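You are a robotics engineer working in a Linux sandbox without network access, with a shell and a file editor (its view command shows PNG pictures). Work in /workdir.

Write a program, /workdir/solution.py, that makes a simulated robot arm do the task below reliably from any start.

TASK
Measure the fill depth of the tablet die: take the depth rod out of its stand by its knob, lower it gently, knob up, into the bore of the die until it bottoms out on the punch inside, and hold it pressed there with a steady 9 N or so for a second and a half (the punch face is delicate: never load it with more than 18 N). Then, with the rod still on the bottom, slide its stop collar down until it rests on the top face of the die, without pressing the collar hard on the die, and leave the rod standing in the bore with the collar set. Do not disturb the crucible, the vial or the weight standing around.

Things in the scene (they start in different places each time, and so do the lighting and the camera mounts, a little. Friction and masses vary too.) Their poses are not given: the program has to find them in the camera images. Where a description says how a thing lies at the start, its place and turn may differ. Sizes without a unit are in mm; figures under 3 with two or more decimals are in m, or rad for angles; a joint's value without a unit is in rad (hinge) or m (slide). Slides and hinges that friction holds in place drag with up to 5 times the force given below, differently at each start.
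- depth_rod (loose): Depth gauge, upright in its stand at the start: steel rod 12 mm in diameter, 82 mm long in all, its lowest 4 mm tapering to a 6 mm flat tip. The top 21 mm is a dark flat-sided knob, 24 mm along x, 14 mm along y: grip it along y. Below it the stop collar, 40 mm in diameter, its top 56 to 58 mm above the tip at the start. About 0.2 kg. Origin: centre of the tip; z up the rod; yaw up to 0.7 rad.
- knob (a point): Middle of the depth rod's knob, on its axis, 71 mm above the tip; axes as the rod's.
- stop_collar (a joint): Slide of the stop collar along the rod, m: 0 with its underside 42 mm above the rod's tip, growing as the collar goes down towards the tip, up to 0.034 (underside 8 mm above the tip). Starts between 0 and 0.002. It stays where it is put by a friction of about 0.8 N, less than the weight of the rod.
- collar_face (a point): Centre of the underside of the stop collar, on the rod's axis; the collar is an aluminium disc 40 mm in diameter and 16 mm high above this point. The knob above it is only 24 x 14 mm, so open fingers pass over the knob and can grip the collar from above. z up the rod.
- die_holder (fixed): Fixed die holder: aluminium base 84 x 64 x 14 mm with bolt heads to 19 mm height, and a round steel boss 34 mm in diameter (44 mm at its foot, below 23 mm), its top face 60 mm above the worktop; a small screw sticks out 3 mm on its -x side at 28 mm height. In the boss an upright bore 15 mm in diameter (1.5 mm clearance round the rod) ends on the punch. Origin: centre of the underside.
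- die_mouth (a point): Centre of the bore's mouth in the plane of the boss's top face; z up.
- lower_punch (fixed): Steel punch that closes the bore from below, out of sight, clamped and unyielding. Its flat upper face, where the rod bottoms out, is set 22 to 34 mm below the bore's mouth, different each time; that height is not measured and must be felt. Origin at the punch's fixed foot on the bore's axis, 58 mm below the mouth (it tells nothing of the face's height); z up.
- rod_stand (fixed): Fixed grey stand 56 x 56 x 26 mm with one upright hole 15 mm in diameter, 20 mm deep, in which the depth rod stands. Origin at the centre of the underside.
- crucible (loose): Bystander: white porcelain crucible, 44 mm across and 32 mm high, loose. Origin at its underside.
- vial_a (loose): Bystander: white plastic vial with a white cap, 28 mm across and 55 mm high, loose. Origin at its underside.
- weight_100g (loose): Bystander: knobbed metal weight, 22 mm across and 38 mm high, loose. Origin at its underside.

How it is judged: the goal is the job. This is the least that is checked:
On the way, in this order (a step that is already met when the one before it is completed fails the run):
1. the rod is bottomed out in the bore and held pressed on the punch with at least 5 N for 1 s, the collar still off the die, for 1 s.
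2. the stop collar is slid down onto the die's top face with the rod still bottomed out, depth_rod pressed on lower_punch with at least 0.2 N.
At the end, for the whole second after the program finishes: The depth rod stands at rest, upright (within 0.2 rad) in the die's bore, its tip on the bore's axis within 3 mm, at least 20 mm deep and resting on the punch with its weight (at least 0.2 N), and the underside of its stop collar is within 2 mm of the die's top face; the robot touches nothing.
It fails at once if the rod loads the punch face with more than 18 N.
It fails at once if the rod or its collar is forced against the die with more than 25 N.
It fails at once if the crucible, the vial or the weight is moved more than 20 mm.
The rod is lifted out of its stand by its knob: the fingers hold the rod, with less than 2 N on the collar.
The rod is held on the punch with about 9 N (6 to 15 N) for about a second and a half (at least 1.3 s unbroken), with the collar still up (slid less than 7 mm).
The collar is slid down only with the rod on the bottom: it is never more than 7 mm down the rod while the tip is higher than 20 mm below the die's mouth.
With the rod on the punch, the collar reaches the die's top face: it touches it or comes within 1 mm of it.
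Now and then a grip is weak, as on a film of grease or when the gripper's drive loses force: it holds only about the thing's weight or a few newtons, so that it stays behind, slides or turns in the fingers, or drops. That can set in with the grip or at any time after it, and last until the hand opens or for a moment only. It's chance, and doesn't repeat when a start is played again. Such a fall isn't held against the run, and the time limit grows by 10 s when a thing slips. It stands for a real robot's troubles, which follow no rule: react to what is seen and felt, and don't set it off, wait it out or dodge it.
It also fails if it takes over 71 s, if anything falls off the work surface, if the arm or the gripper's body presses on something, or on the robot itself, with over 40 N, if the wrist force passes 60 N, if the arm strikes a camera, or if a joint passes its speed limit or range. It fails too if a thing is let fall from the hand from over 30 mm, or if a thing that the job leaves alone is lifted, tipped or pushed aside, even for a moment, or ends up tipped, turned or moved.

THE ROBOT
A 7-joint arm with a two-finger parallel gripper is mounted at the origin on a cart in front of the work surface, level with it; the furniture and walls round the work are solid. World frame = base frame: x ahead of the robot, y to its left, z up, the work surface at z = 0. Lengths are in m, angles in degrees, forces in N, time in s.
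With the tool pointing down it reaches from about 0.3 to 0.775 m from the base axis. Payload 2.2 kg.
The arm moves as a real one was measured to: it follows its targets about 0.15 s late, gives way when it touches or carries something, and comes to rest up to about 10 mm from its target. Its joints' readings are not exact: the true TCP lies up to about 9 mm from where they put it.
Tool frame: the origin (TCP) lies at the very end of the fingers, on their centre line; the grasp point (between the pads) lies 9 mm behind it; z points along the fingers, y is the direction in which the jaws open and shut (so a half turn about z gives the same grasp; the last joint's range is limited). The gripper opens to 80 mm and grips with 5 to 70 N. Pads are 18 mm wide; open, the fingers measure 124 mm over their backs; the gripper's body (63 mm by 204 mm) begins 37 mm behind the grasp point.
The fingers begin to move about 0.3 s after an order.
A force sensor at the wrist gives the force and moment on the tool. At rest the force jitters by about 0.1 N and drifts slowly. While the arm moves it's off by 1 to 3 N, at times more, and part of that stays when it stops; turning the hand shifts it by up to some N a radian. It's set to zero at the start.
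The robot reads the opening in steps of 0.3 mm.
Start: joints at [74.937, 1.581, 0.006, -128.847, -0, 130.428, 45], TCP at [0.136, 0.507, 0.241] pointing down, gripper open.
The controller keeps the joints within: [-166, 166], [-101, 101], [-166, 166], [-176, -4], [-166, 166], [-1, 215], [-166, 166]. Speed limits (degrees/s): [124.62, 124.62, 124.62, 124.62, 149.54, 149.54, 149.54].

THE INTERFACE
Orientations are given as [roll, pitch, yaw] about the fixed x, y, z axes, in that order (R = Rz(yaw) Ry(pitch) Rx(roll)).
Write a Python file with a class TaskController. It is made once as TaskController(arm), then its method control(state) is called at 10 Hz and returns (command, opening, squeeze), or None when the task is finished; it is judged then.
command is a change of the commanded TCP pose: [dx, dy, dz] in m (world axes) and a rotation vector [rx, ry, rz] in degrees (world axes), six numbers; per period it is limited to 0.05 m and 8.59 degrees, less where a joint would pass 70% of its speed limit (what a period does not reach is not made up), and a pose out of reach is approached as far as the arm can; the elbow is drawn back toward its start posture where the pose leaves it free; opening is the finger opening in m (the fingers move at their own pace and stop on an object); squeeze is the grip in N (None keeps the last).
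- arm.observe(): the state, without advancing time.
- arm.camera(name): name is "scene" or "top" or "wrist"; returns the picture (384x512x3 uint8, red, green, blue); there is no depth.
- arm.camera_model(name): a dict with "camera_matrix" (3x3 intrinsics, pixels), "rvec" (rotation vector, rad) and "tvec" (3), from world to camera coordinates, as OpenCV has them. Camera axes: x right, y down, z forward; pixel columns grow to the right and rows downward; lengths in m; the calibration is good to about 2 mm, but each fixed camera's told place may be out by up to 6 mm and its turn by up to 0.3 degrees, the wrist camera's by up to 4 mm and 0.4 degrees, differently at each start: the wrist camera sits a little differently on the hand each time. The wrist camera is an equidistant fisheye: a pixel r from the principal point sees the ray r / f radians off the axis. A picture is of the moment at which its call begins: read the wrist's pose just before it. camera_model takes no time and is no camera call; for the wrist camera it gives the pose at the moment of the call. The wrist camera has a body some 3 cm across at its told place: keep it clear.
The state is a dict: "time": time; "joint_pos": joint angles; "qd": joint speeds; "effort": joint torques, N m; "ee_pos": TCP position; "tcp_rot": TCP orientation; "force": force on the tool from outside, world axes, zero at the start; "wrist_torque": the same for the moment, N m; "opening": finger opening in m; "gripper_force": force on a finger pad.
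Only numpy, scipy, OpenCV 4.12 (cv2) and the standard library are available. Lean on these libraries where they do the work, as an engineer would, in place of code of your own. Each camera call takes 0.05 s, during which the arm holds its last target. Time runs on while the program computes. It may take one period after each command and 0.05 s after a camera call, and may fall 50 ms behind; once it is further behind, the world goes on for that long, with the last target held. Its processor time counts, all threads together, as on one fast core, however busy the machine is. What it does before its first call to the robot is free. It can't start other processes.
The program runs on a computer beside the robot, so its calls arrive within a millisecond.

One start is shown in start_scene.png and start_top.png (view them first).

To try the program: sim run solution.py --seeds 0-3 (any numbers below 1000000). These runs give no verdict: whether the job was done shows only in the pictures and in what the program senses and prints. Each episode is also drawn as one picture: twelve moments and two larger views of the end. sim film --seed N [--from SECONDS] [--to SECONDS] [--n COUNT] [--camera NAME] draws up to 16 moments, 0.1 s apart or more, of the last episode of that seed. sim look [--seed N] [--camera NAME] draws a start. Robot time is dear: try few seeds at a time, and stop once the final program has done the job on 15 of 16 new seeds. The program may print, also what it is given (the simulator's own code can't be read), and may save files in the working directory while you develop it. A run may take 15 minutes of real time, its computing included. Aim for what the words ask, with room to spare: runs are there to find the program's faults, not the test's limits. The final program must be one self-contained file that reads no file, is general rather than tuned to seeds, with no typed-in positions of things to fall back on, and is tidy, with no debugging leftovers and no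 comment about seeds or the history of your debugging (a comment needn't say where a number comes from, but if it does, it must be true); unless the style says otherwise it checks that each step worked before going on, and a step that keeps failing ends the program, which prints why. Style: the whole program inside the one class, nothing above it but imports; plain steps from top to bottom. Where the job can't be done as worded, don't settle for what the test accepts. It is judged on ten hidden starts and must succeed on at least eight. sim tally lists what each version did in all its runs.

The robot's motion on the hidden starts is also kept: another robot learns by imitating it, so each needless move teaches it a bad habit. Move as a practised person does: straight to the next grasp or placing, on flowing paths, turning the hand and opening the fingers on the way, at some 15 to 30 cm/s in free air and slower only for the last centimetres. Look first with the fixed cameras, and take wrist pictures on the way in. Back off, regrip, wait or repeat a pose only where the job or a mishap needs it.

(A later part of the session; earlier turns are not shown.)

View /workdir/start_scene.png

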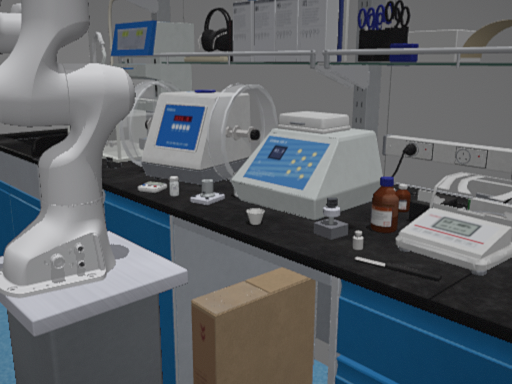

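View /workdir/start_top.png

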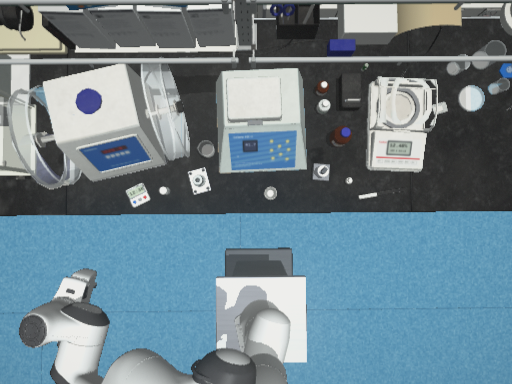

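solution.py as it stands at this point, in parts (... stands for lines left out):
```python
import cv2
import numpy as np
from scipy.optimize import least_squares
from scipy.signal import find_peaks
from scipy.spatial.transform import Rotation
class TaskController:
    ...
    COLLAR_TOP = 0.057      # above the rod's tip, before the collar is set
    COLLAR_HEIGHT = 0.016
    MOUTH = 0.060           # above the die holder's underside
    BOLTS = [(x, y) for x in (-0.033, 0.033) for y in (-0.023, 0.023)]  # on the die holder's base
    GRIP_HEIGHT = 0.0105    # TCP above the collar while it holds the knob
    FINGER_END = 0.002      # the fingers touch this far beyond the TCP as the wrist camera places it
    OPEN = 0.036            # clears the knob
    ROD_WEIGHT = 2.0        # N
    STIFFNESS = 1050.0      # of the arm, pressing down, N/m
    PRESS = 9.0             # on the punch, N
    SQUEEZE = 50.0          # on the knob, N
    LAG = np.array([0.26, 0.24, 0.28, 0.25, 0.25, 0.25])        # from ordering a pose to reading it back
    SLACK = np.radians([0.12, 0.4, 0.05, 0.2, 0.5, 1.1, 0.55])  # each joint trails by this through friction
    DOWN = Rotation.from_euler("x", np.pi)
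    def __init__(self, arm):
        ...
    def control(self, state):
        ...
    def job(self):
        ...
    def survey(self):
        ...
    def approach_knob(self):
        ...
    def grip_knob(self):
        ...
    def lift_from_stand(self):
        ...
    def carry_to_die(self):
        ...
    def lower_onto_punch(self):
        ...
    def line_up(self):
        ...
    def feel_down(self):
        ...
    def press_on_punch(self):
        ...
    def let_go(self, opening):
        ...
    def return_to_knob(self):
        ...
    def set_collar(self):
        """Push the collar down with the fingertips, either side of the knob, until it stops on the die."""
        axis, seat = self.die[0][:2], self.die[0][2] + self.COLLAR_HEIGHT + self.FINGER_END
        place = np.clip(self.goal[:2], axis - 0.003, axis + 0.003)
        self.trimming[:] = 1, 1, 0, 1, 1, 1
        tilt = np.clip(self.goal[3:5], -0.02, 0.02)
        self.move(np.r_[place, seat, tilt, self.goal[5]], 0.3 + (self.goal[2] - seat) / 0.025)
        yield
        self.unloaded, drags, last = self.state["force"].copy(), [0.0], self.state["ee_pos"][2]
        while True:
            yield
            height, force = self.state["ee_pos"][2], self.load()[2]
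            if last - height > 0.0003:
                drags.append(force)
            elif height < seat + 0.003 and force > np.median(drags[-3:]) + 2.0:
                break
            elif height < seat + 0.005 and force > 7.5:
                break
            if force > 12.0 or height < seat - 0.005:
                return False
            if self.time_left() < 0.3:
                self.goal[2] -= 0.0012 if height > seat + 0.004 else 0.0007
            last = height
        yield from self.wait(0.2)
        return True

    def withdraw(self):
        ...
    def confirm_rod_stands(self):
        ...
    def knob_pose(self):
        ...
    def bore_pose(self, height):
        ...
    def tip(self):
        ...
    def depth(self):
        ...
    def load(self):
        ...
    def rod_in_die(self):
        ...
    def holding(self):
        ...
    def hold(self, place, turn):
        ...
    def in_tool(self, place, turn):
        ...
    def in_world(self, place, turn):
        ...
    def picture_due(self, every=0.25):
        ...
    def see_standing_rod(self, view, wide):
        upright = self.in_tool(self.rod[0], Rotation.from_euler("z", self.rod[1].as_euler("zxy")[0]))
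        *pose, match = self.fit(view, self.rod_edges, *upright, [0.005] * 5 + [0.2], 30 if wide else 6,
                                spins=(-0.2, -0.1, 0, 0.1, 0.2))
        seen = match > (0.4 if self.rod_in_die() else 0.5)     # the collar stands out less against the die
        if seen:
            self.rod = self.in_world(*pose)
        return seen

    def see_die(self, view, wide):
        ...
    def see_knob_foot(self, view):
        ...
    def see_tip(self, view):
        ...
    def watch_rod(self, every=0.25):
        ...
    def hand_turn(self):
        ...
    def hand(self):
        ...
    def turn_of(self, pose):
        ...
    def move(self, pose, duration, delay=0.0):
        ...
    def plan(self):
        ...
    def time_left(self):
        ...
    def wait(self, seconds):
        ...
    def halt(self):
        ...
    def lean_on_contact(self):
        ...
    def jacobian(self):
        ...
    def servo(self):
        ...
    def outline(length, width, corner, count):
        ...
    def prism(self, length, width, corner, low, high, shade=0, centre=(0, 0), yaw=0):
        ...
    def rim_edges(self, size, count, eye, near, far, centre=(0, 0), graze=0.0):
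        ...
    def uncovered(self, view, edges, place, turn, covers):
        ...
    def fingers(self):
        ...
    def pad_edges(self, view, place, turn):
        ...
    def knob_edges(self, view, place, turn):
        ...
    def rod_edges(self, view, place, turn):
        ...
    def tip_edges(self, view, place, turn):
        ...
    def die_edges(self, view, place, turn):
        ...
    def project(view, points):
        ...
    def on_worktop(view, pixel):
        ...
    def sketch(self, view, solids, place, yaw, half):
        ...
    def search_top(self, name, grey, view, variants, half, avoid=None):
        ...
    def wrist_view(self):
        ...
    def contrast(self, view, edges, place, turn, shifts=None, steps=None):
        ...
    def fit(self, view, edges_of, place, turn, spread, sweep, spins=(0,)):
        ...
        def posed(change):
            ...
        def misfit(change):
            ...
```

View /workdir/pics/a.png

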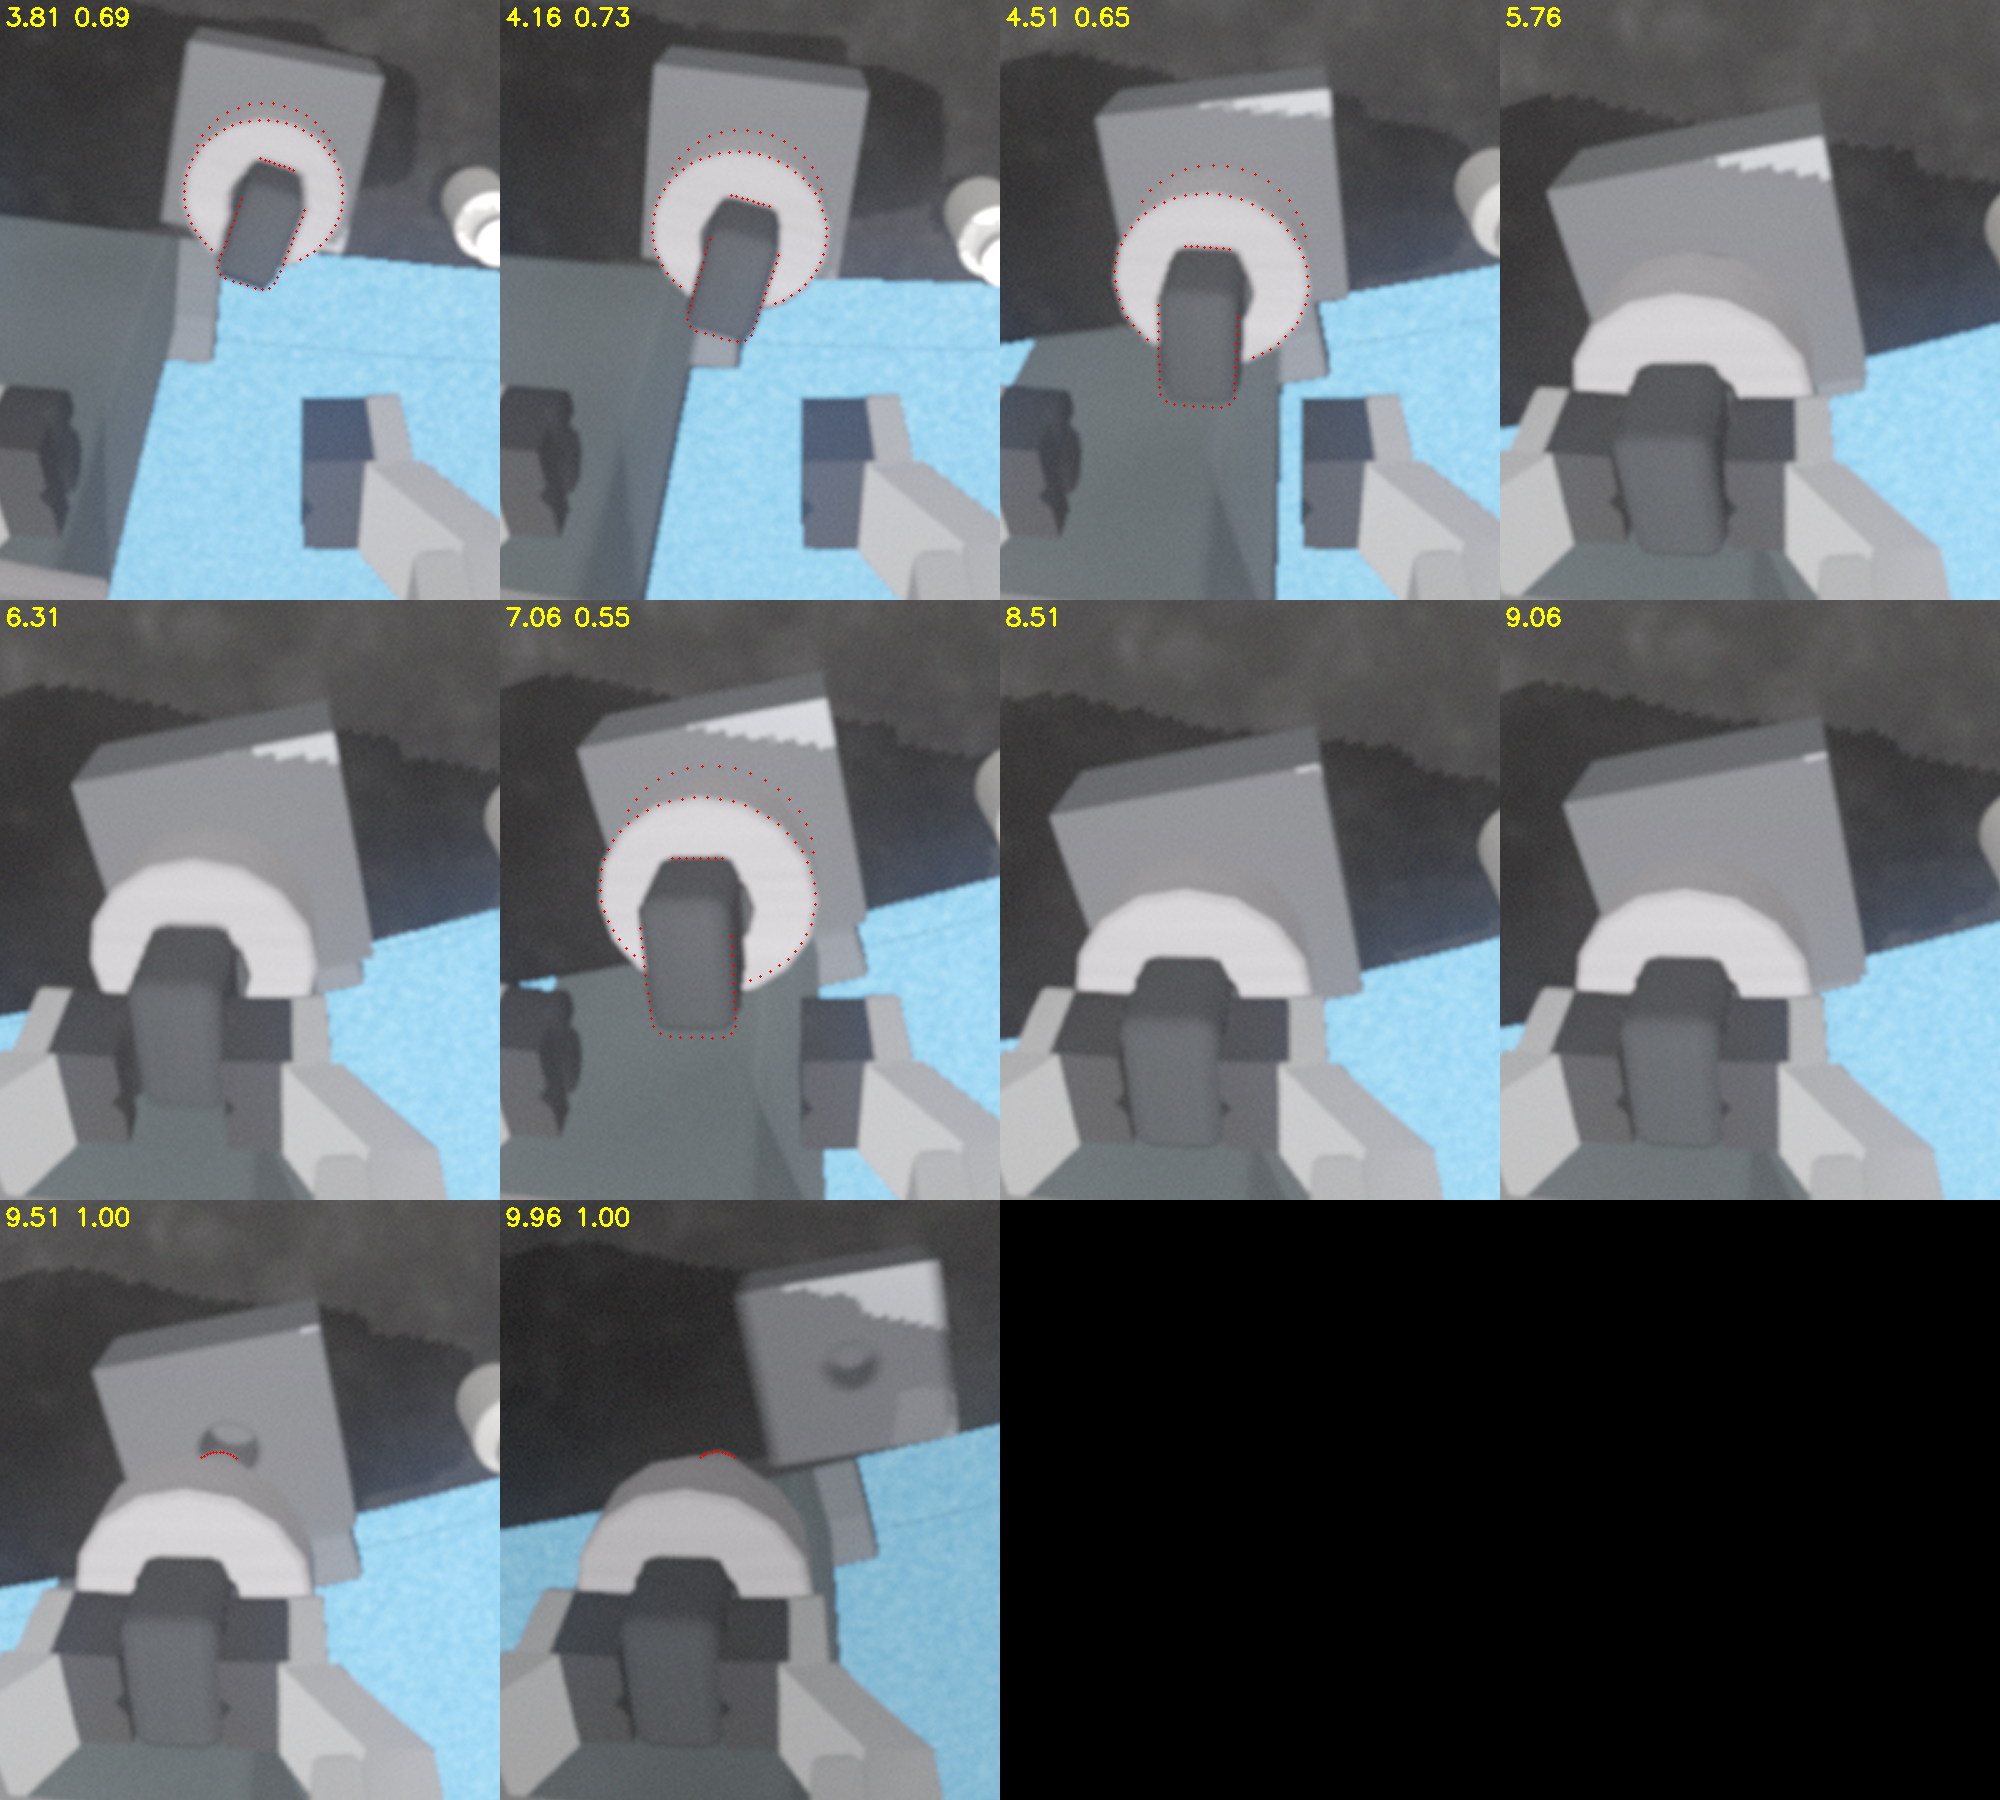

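```bash
cd /workdir && python3 - <<'EOF'
s=open('solution.py').read()
def rep(a,b):
    global s
    assert s.count(a)==1,(s.count(a),a)
    s=s.replace(a,b)
rep('''        seen = match > (0.4 if self.rod_in_die() else 0.5)     # the collar stands out less against the die
        if seen:
            self.rod = self.in_world(*pose)
        return seen
''','''        if match > 0.4:
            self.rod = self.in_world(*pose)
        return match > 0.4
''')
rep('''            height, force = self.state["ee_pos"][2], self.load()[2]
''','''            height, force = self.state["ee_pos"][2], self.load()[2]
            self.trimming[[0, 1, 3, 4, 5]] = np.hypot(*self.load()[:2]) < 1.5
''')
open('solution.py','w').write(s)
EOF
sim run solution.py --seeds 100-103
```

```text
seed 100: ran (19.33 s, 0.08 s of it while the program computed)
  peaks (forces smoothed over 0.04 s; joint_speed as a share of its limit): {'wrist_N': 6.94, 'joint_speed': 0.42}
  printed:
    Bottomed out about 25 mm below the mouth and held at 9.1 N.
    The rod stands in the bore with its collar set.
seed 101: ran (17.42 s, 0.07 s of it while the program computed)
  peaks (forces smoothed over 0.04 s; joint_speed as a share of its limit): {'wrist_N': 7.68, 'joint_speed': 0.29}
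  printed:
    Bottomed out about 28 mm below the mouth and held at 9.1 N.
    The rod stands in the bore with its collar set.
seed 102: ran (18.97 s, 0.12 s of it while the program computed)
  peaks (forces smoothed over 0.04 s; joint_speed as a share of its limit): {'wrist_N': 7.11, 'joint_speed': 0.44}
  printed:
    Bottomed out about 27 mm below the mouth and held at 9.1 N.
    The rod stands in the bore with its collar set.
seed 103: ran (17.93 s, 0.08 s of it while the program computed)
  peaks (forces smoothed over 0.04 s; joint_speed as a share of its limit): {'wrist_N': 7.17, 'joint_speed': 0.37}
  printed:
    Bottomed out about 26 mm below the mouth and held at 8.8 N.
    The rod stands in the bore with its collar set.
seed 100 drawn, picture: /workdir/pics/film_34_100.png
seed 101 drawn, picture: /workdir/pics/film_34_101.png
seed 102 drawn, picture: /workdir/pics/film_34_102.png
seed 103 drawn, picture: /workdir/pics/film_34_103.png
4 run
```

View /workdir/pics/film_34_100.png

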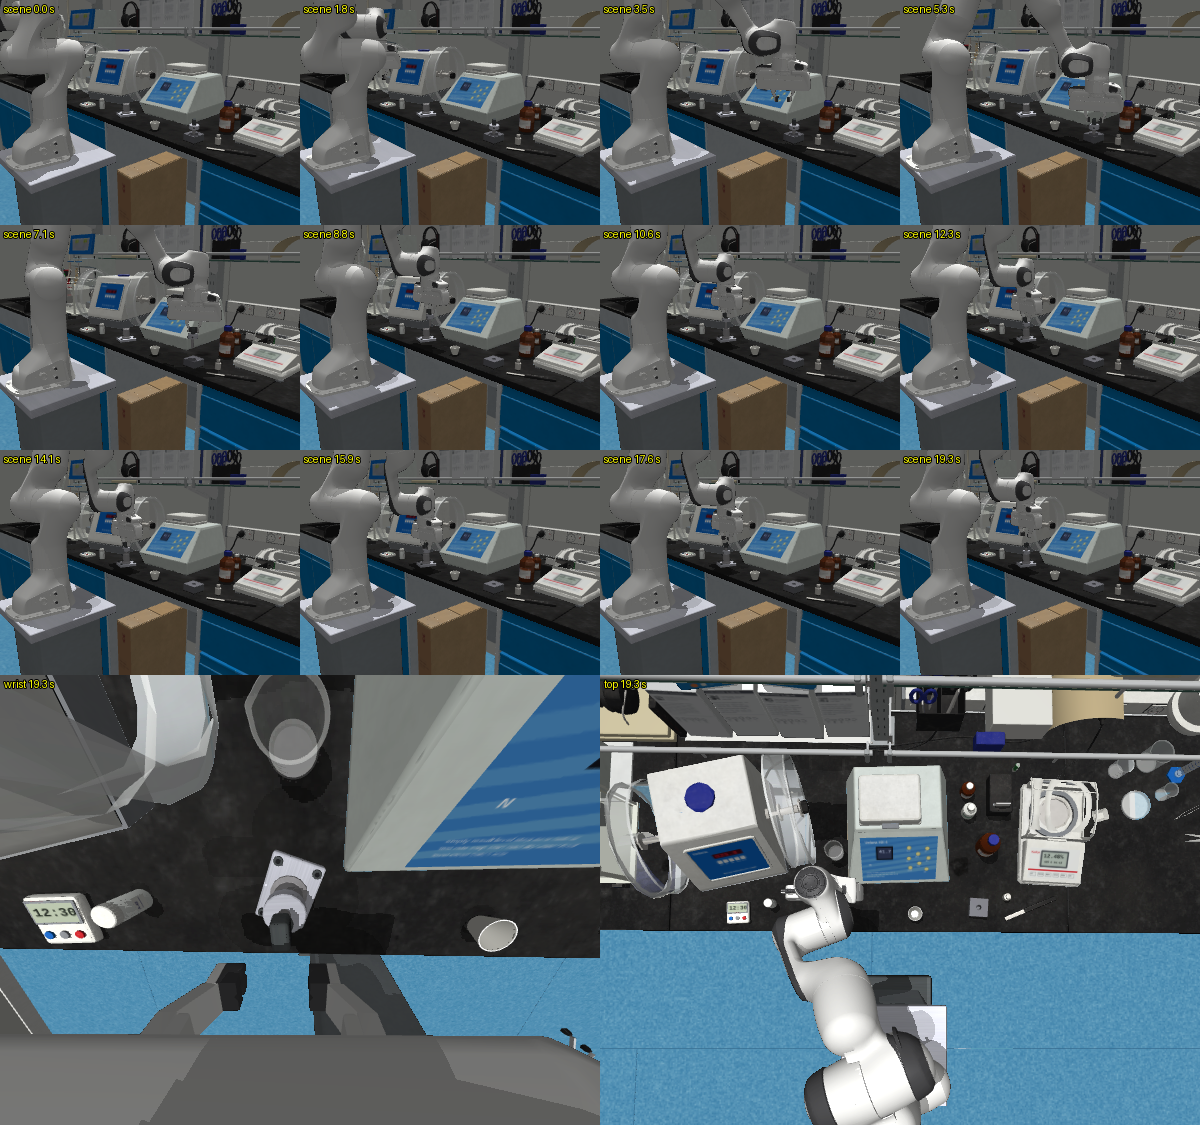

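```bash
cd /workdir && sim run solution.py --seeds 104-109
```

```text
seed 104: ran (17.25 s, 0.1 s of it while the program computed)
  peaks (forces smoothed over 0.04 s; joint_speed as a share of its limit): {'wrist_N': 6.58, 'joint_speed': 0.28}
  printed:
    Bottomed out about 23 mm below the mouth and held at 9.0 N.
    The rod stands in the bore with its collar set.
seed 105: ran (20.72 s, 0.12 s of it while the program computed)
  peaks (forces smoothed over 0.04 s; joint_speed as a share of its limit): {'wrist_N': 7.05, 'joint_speed': 0.3}
  printed:
    Bottomed out about 32 mm below the mouth and held at 8.3 N.
    The rod stands in the bore with its collar set.
seed 106: ran (17.36 s, 0.11 s of it while the program computed)
  peaks (forces smoothed over 0.04 s; joint_speed as a share of its limit): {'wrist_N': 9.07, 'joint_speed': 0.22}
  printed:
    Bottomed out about 21 mm below the mouth and held at 9.6 N.
    The rod stands in the bore with its collar set.
seed 107: ran (19.63 s, 0.08 s of it while the program computed)
  peaks (forces smoothed over 0.04 s; joint_speed as a share of its limit): {'wrist_N': 7.12, 'joint_speed': 0.36}
  printed:
    Bottomed out about 33 mm below the mouth and held at 8.9 N.
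    The rod stands in the bore with its collar set.
seed 108: ran (20.74 s, 0.09 s of it while the program computed)
  peaks (forces smoothed over 0.04 s; joint_speed as a share of its limit): {'wrist_N': 6.83, 'joint_speed': 0.34}
  printed:
    Bottomed out about 27 mm below the mouth and held at 9.0 N.
    The rod stands in the bore with its collar set.
seed 109: ran (17.61 s, 0.11 s of it while the program computed)
  peaks (forces smoothed over 0.04 s; joint_speed as a share of its limit): {'wrist_N': 9.77, 'joint_speed': 0.22}
  printed:
    Bottomed out about 25 mm below the mouth and held at 9.8 N.
    The rod stands in the bore with its collar set.
seed 104 drawn, picture: /workdir/pics/film_40_104.png
seed 105 drawn, picture: /workdir/pics/film_40_105.png
seed 106 drawn, picture: /workdir/pics/film_40_106.png
seed 107 drawn, picture: /workdir/pics/film_40_107.png
seed 108 drawn, picture: /workdir/pics/film_40_108.png
seed 109 drawn, picture: /workdir/pics/film_40_109.png
6 run
```

```bash
cd /workdir && sim run solution.py --seeds 110-115; sim tally | tail -4
python3 - <<'EOF'
import cv2,glob,numpy as np
out=[]
for s in range(100,116):
    f=sorted(glob.glob(f'/workdir/pics/film_*_{s}.png'))[-1]
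    im=cv2.imread(f)[675:,:600]
    c=cv2.resize(im[160:290,215:345],None,fx=3.5,fy=3.5,interpolation=cv2.INTER_CUBIC);cv2.putText(c,str(s),(5,25),0,.8,(0,255,255),2);out.append(c)
cv2.imwrite('/workdir/pics/a.png',np.vstack([np.hstack(out[i:i+4]) for i in range(0,16,4)]))
EOF
```

View /workdir/pics/a.png

```text
seed 110: ran (17.75 s, 0.1 s of it while the program computed)
  peaks (forces smoothed over 0.04 s; joint_speed as a share of its limit): {'wrist_N': 7.17, 'joint_speed': 0.2}
  printed:
    Bottomed out about 34 mm below the mouth and held at 8.9 N.
    The rod stands in the bore with its collar set.
seed 111: ran (21.04 s, 0.19 s of it while the program computed)
  peaks (forces smoothed over 0.04 s; joint_speed as a share of its limit): {'wrist_N': 7.07, 'joint_speed': 0.32}
  printed:
    Bottomed out about 34 mm below the mouth and held at 9.1 N.
    The rod stands in the bore with its collar set.
seed 112: ran (19.57 s, 0.07 s of it while the program computed)
  peaks (forces smoothed over 0.04 s; joint_speed as a share of its limit): {'wrist_N': 8.33, 'joint_speed': 0.3}
  printed:
    Bottomed out about 23 mm below the mouth and held at 10.1 N.
    The rod stands in the bore with its collar set.
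seed 113: ran (19.63 s, 0.13 s of it while the program computed)
  peaks (forces smoothed over 0.04 s; joint_speed as a share of its limit): {'wrist_N': 8.25, 'joint_speed': 0.42}
  printed:
    Bottomed out about 31 mm below the mouth and held at 8.8 N.
    The rod stands in the bore with its collar set.
seed 114: ran (17.7 s, 0.15 s of it while the program computed)
  peaks (forces smoothed over 0.04 s; joint_speed as a share of its limit): {'wrist_N': 8.61, 'joint_speed': 0.19}
  printed:
    Bottomed out about 24 mm below the mouth and held at 9.3 N.
    The rod stands in the bore with its collar set.
seed 115: ran (18.15 s, 0.2 s of it while the program computed)
  peaks (forces smoothed over 0.04 s; joint_speed as a share of its limit): {'wrist_N': 8.22, 'joint_speed': 0.22}
  printed:
    Bottomed out about 28 mm below the mouth and held at 9.2 N.
    The rod stands in the bore with its collar set.
seed 110 drawn, picture: /workdir/pics/film_46_110.png
seed 111 drawn, picture: /workdir/pics/film_46_111.png
seed 112 drawn, picture: /workdir/pics/film_46_112.png
seed 113 drawn, picture: /workdir/pics/film_46_113.png
seed 114 drawn, picture: /workdir/pics/film_46_114.png
seed 115 drawn, picture: /workdir/pics/film_46_115.png
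6 run
version 11, fault.py: 1 runs, on seeds 13; peak wrist force 8 N, highest fall 8 mm, largest shift of a thing to be left alone 0 mm
version 12, fault.py: 1 runs, on seeds 14; peak wrist force 4 N, highest fall 63 mm, largest shift of a thing to be left alone 109 mm
version 13, fault.py: 1 runs, on seeds 15; peak wrist force 8 N, highest fall 0 mm, largest shift of a thing to be left alone 0 mm
version 14, solution.py as it stands: 16 runs, on seeds 100-115; peak wrist force 10 N, highest fall 0 mm, largest shift of a thing to be left alone 0 mm
```

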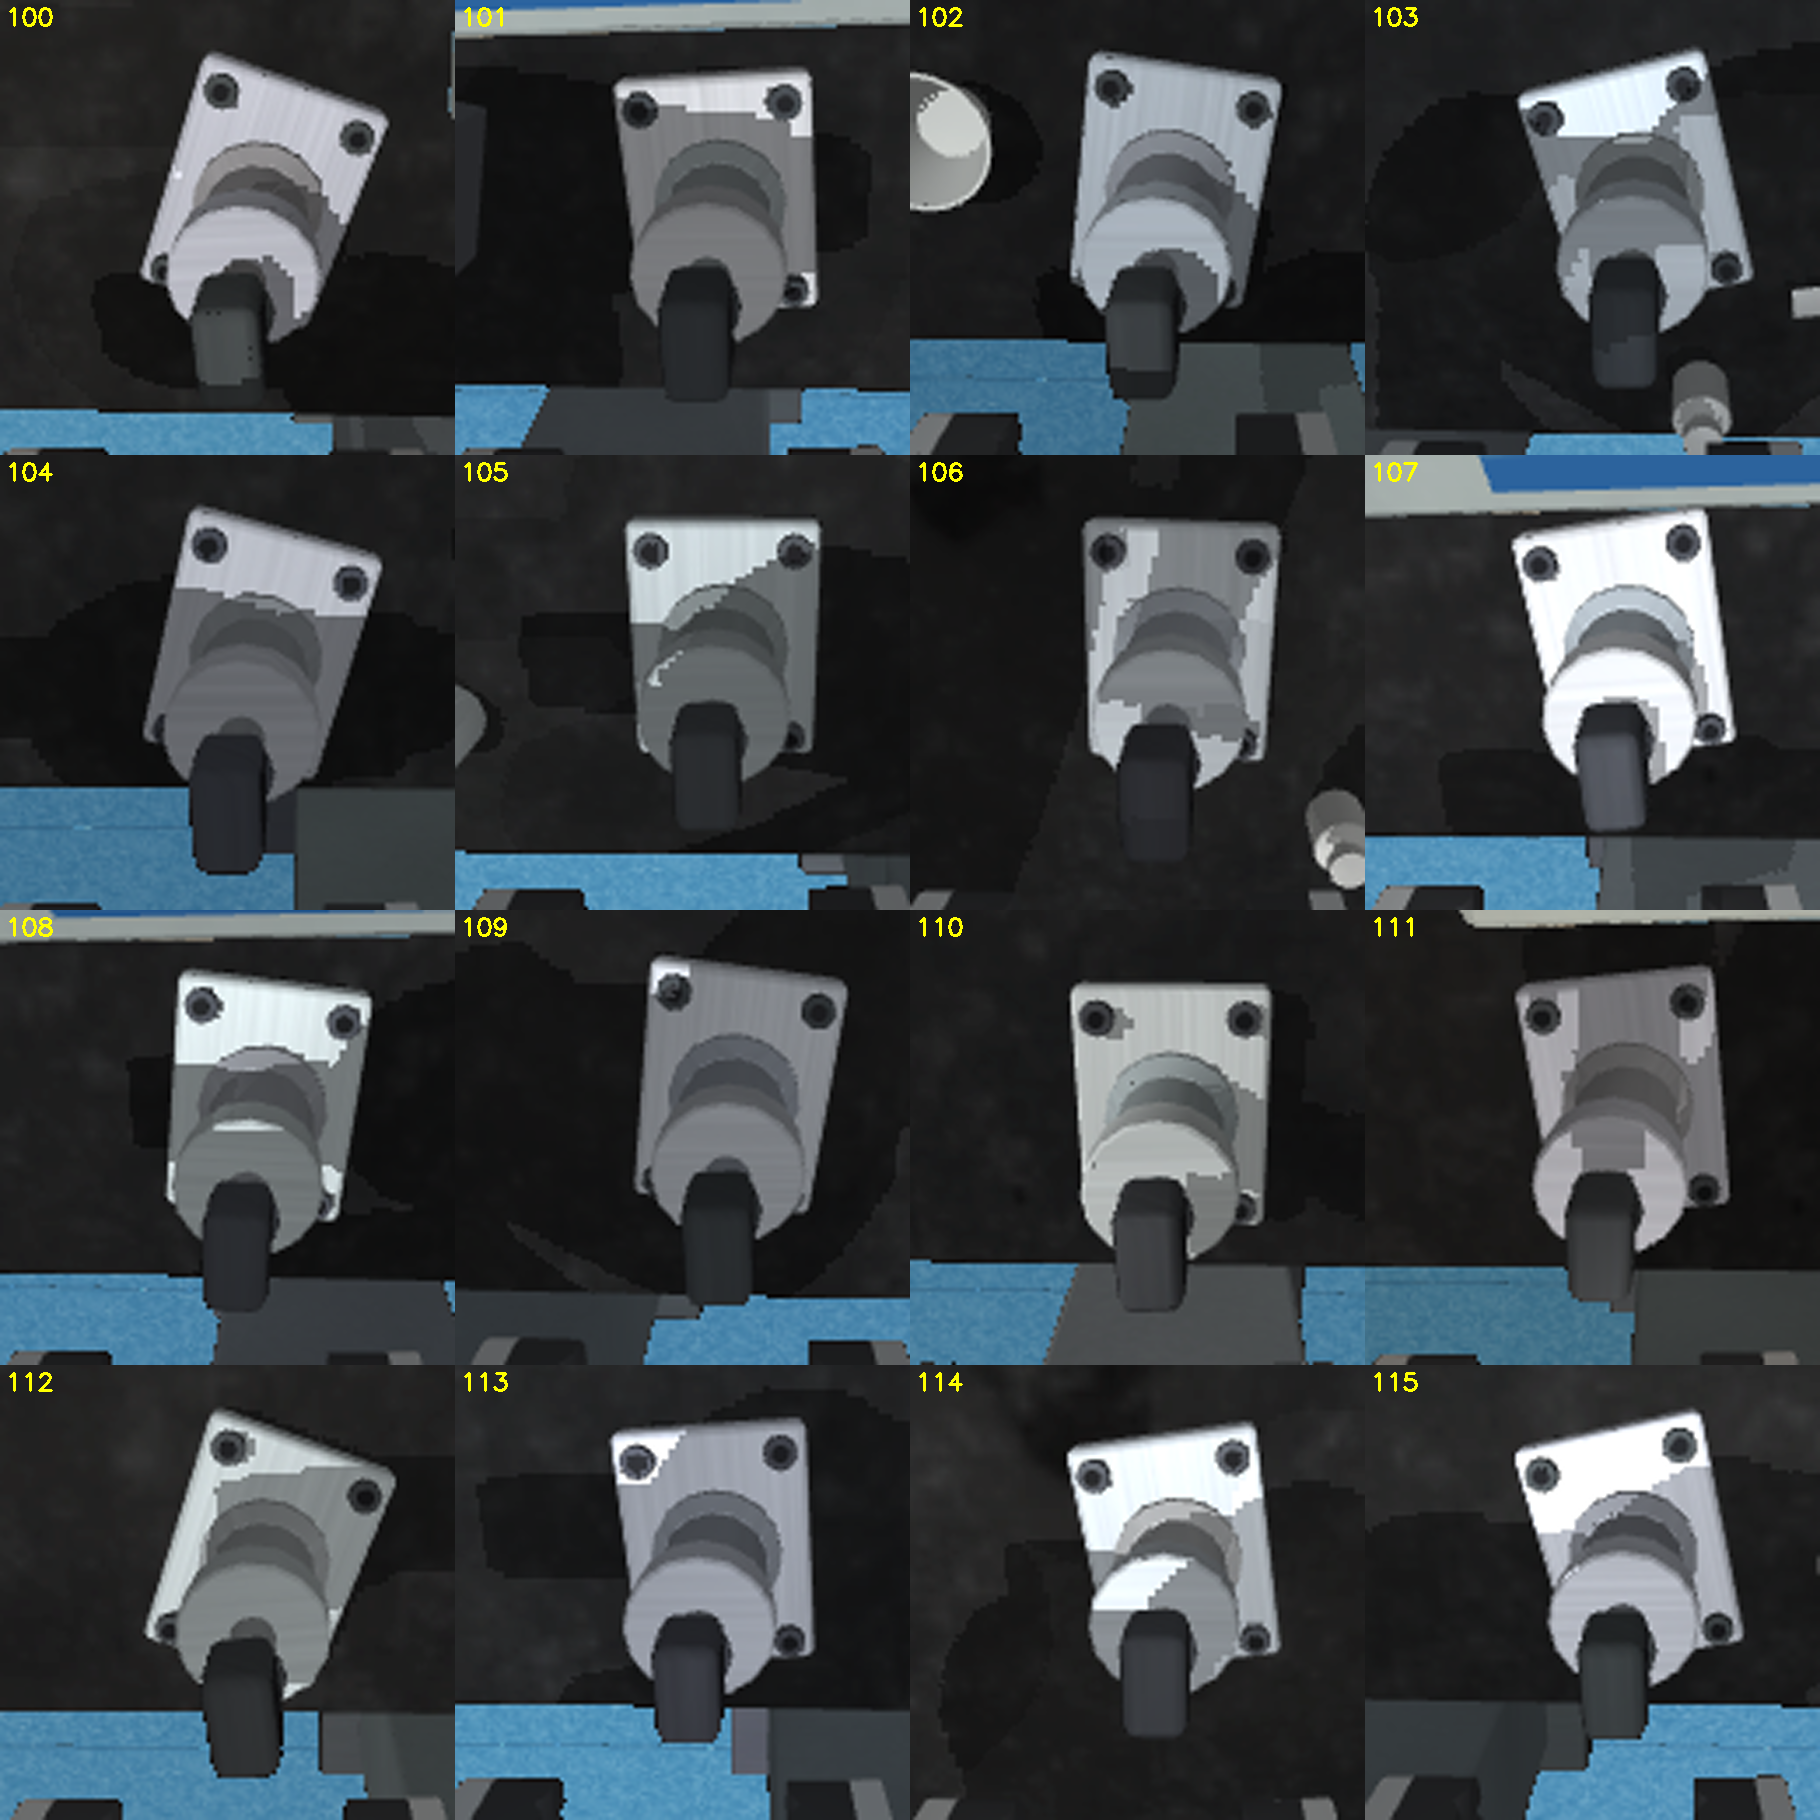

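```bash
cd /workdir && grep -n -i -E "print|seed|debug|open\(|pickle|TODO" solution.py; grep -n "#" solution.py; sed -n 1,8p solution.py; wc -l solution.py
```

```text
53:            print("Stopped:", reason)
72:            print(f"The grip did not hold at {self.state['time']:.1f} s; taking the rod again.")
204:            print(f"The rod met the die {1000 * self.depth():.0f} mm down; lining up again.")
258:        print(f"Bottomed out about {1000 * self.depth():.0f} mm below the mouth and held at {self.load()[2]:.1f} N.")
330:        print("The rod stands in the bore with its collar set.")
15:    COLLAR_TOP = 0.057      # above the rod's tip, before the collar is set
17:    MOUTH = 0.060           # above the die holder's underside
18:    BOLTS = [(x, y) for x in (-0.033, 0.033) for y in (-0.023, 0.023)]  # on the die holder's base
19:    GRIP_HEIGHT = 0.0105    # TCP above the collar while it holds the knob
20:    FINGER_END = 0.002      # the fingers touch this far beyond the TCP as the wrist camera places it
21:    OPEN = 0.036            # clears the knob
22:    ROD_WEIGHT = 2.0        # N
23:    STIFFNESS = 1050.0      # of the arm, pressing down, N/m
24:    PRESS = 9.0             # on the punch, N
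25:    SQUEEZE = 50.0          # on the knob, N
26:    LAG = np.array([0.26, 0.24, 0.28, 0.25, 0.25, 0.25])        # from ordering a pose to reading it back
27:    SLACK = np.radians([0.12, 0.4, 0.05, 0.2, 0.5, 1.1, 0.55])  # each joint trails by this through friction
34:        self.mount_error = np.zeros(3)              # of the wrist camera, in the tool frame
35:        self.rod = self.die = self.stand = None     # the rod's pose, the die mouth's, and the rod's place in its stand
36:        self.held, self.lever = None, np.zeros(3)   # the held rod's pose and its tip, in the tool frame
37:        self.grip, self.tips = None, []             # the rod's place in the tool when gripped; sightings of its tip
38:        self.first_foot, self.slid = None, 0.0      # the knob's foot when gripped; how far it has slid out since
39:        self.unloaded = np.zeros(3)                 # the wrist force with nothing pressed
42:        self.trimming = np.ones(6)                  # the axes on which position errors are trimmed out
43:        self.push = 0.0                             # how far below the plan the hand is ordered, to press
44:        self.clock, self.looked_at = 0.0, -1.0      # the clock counts control periods, without camera calls
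59:    # ---------------------------------------------------------------- the job
332:    # ---------------------------------------------------------------- keeping track of the rod and the die
426:    # ---------------------------------------------------------------- motion
503:    # ---------------------------------------------------------------- shapes
589:    # ---------------------------------------------------------------- vision
import cv2
import numpy as np
from scipy.optimize import least_squares
from scipy.signal import find_peaks
from scipy.spatial.transform import Rotation


class TaskController:
697 solution.py
```

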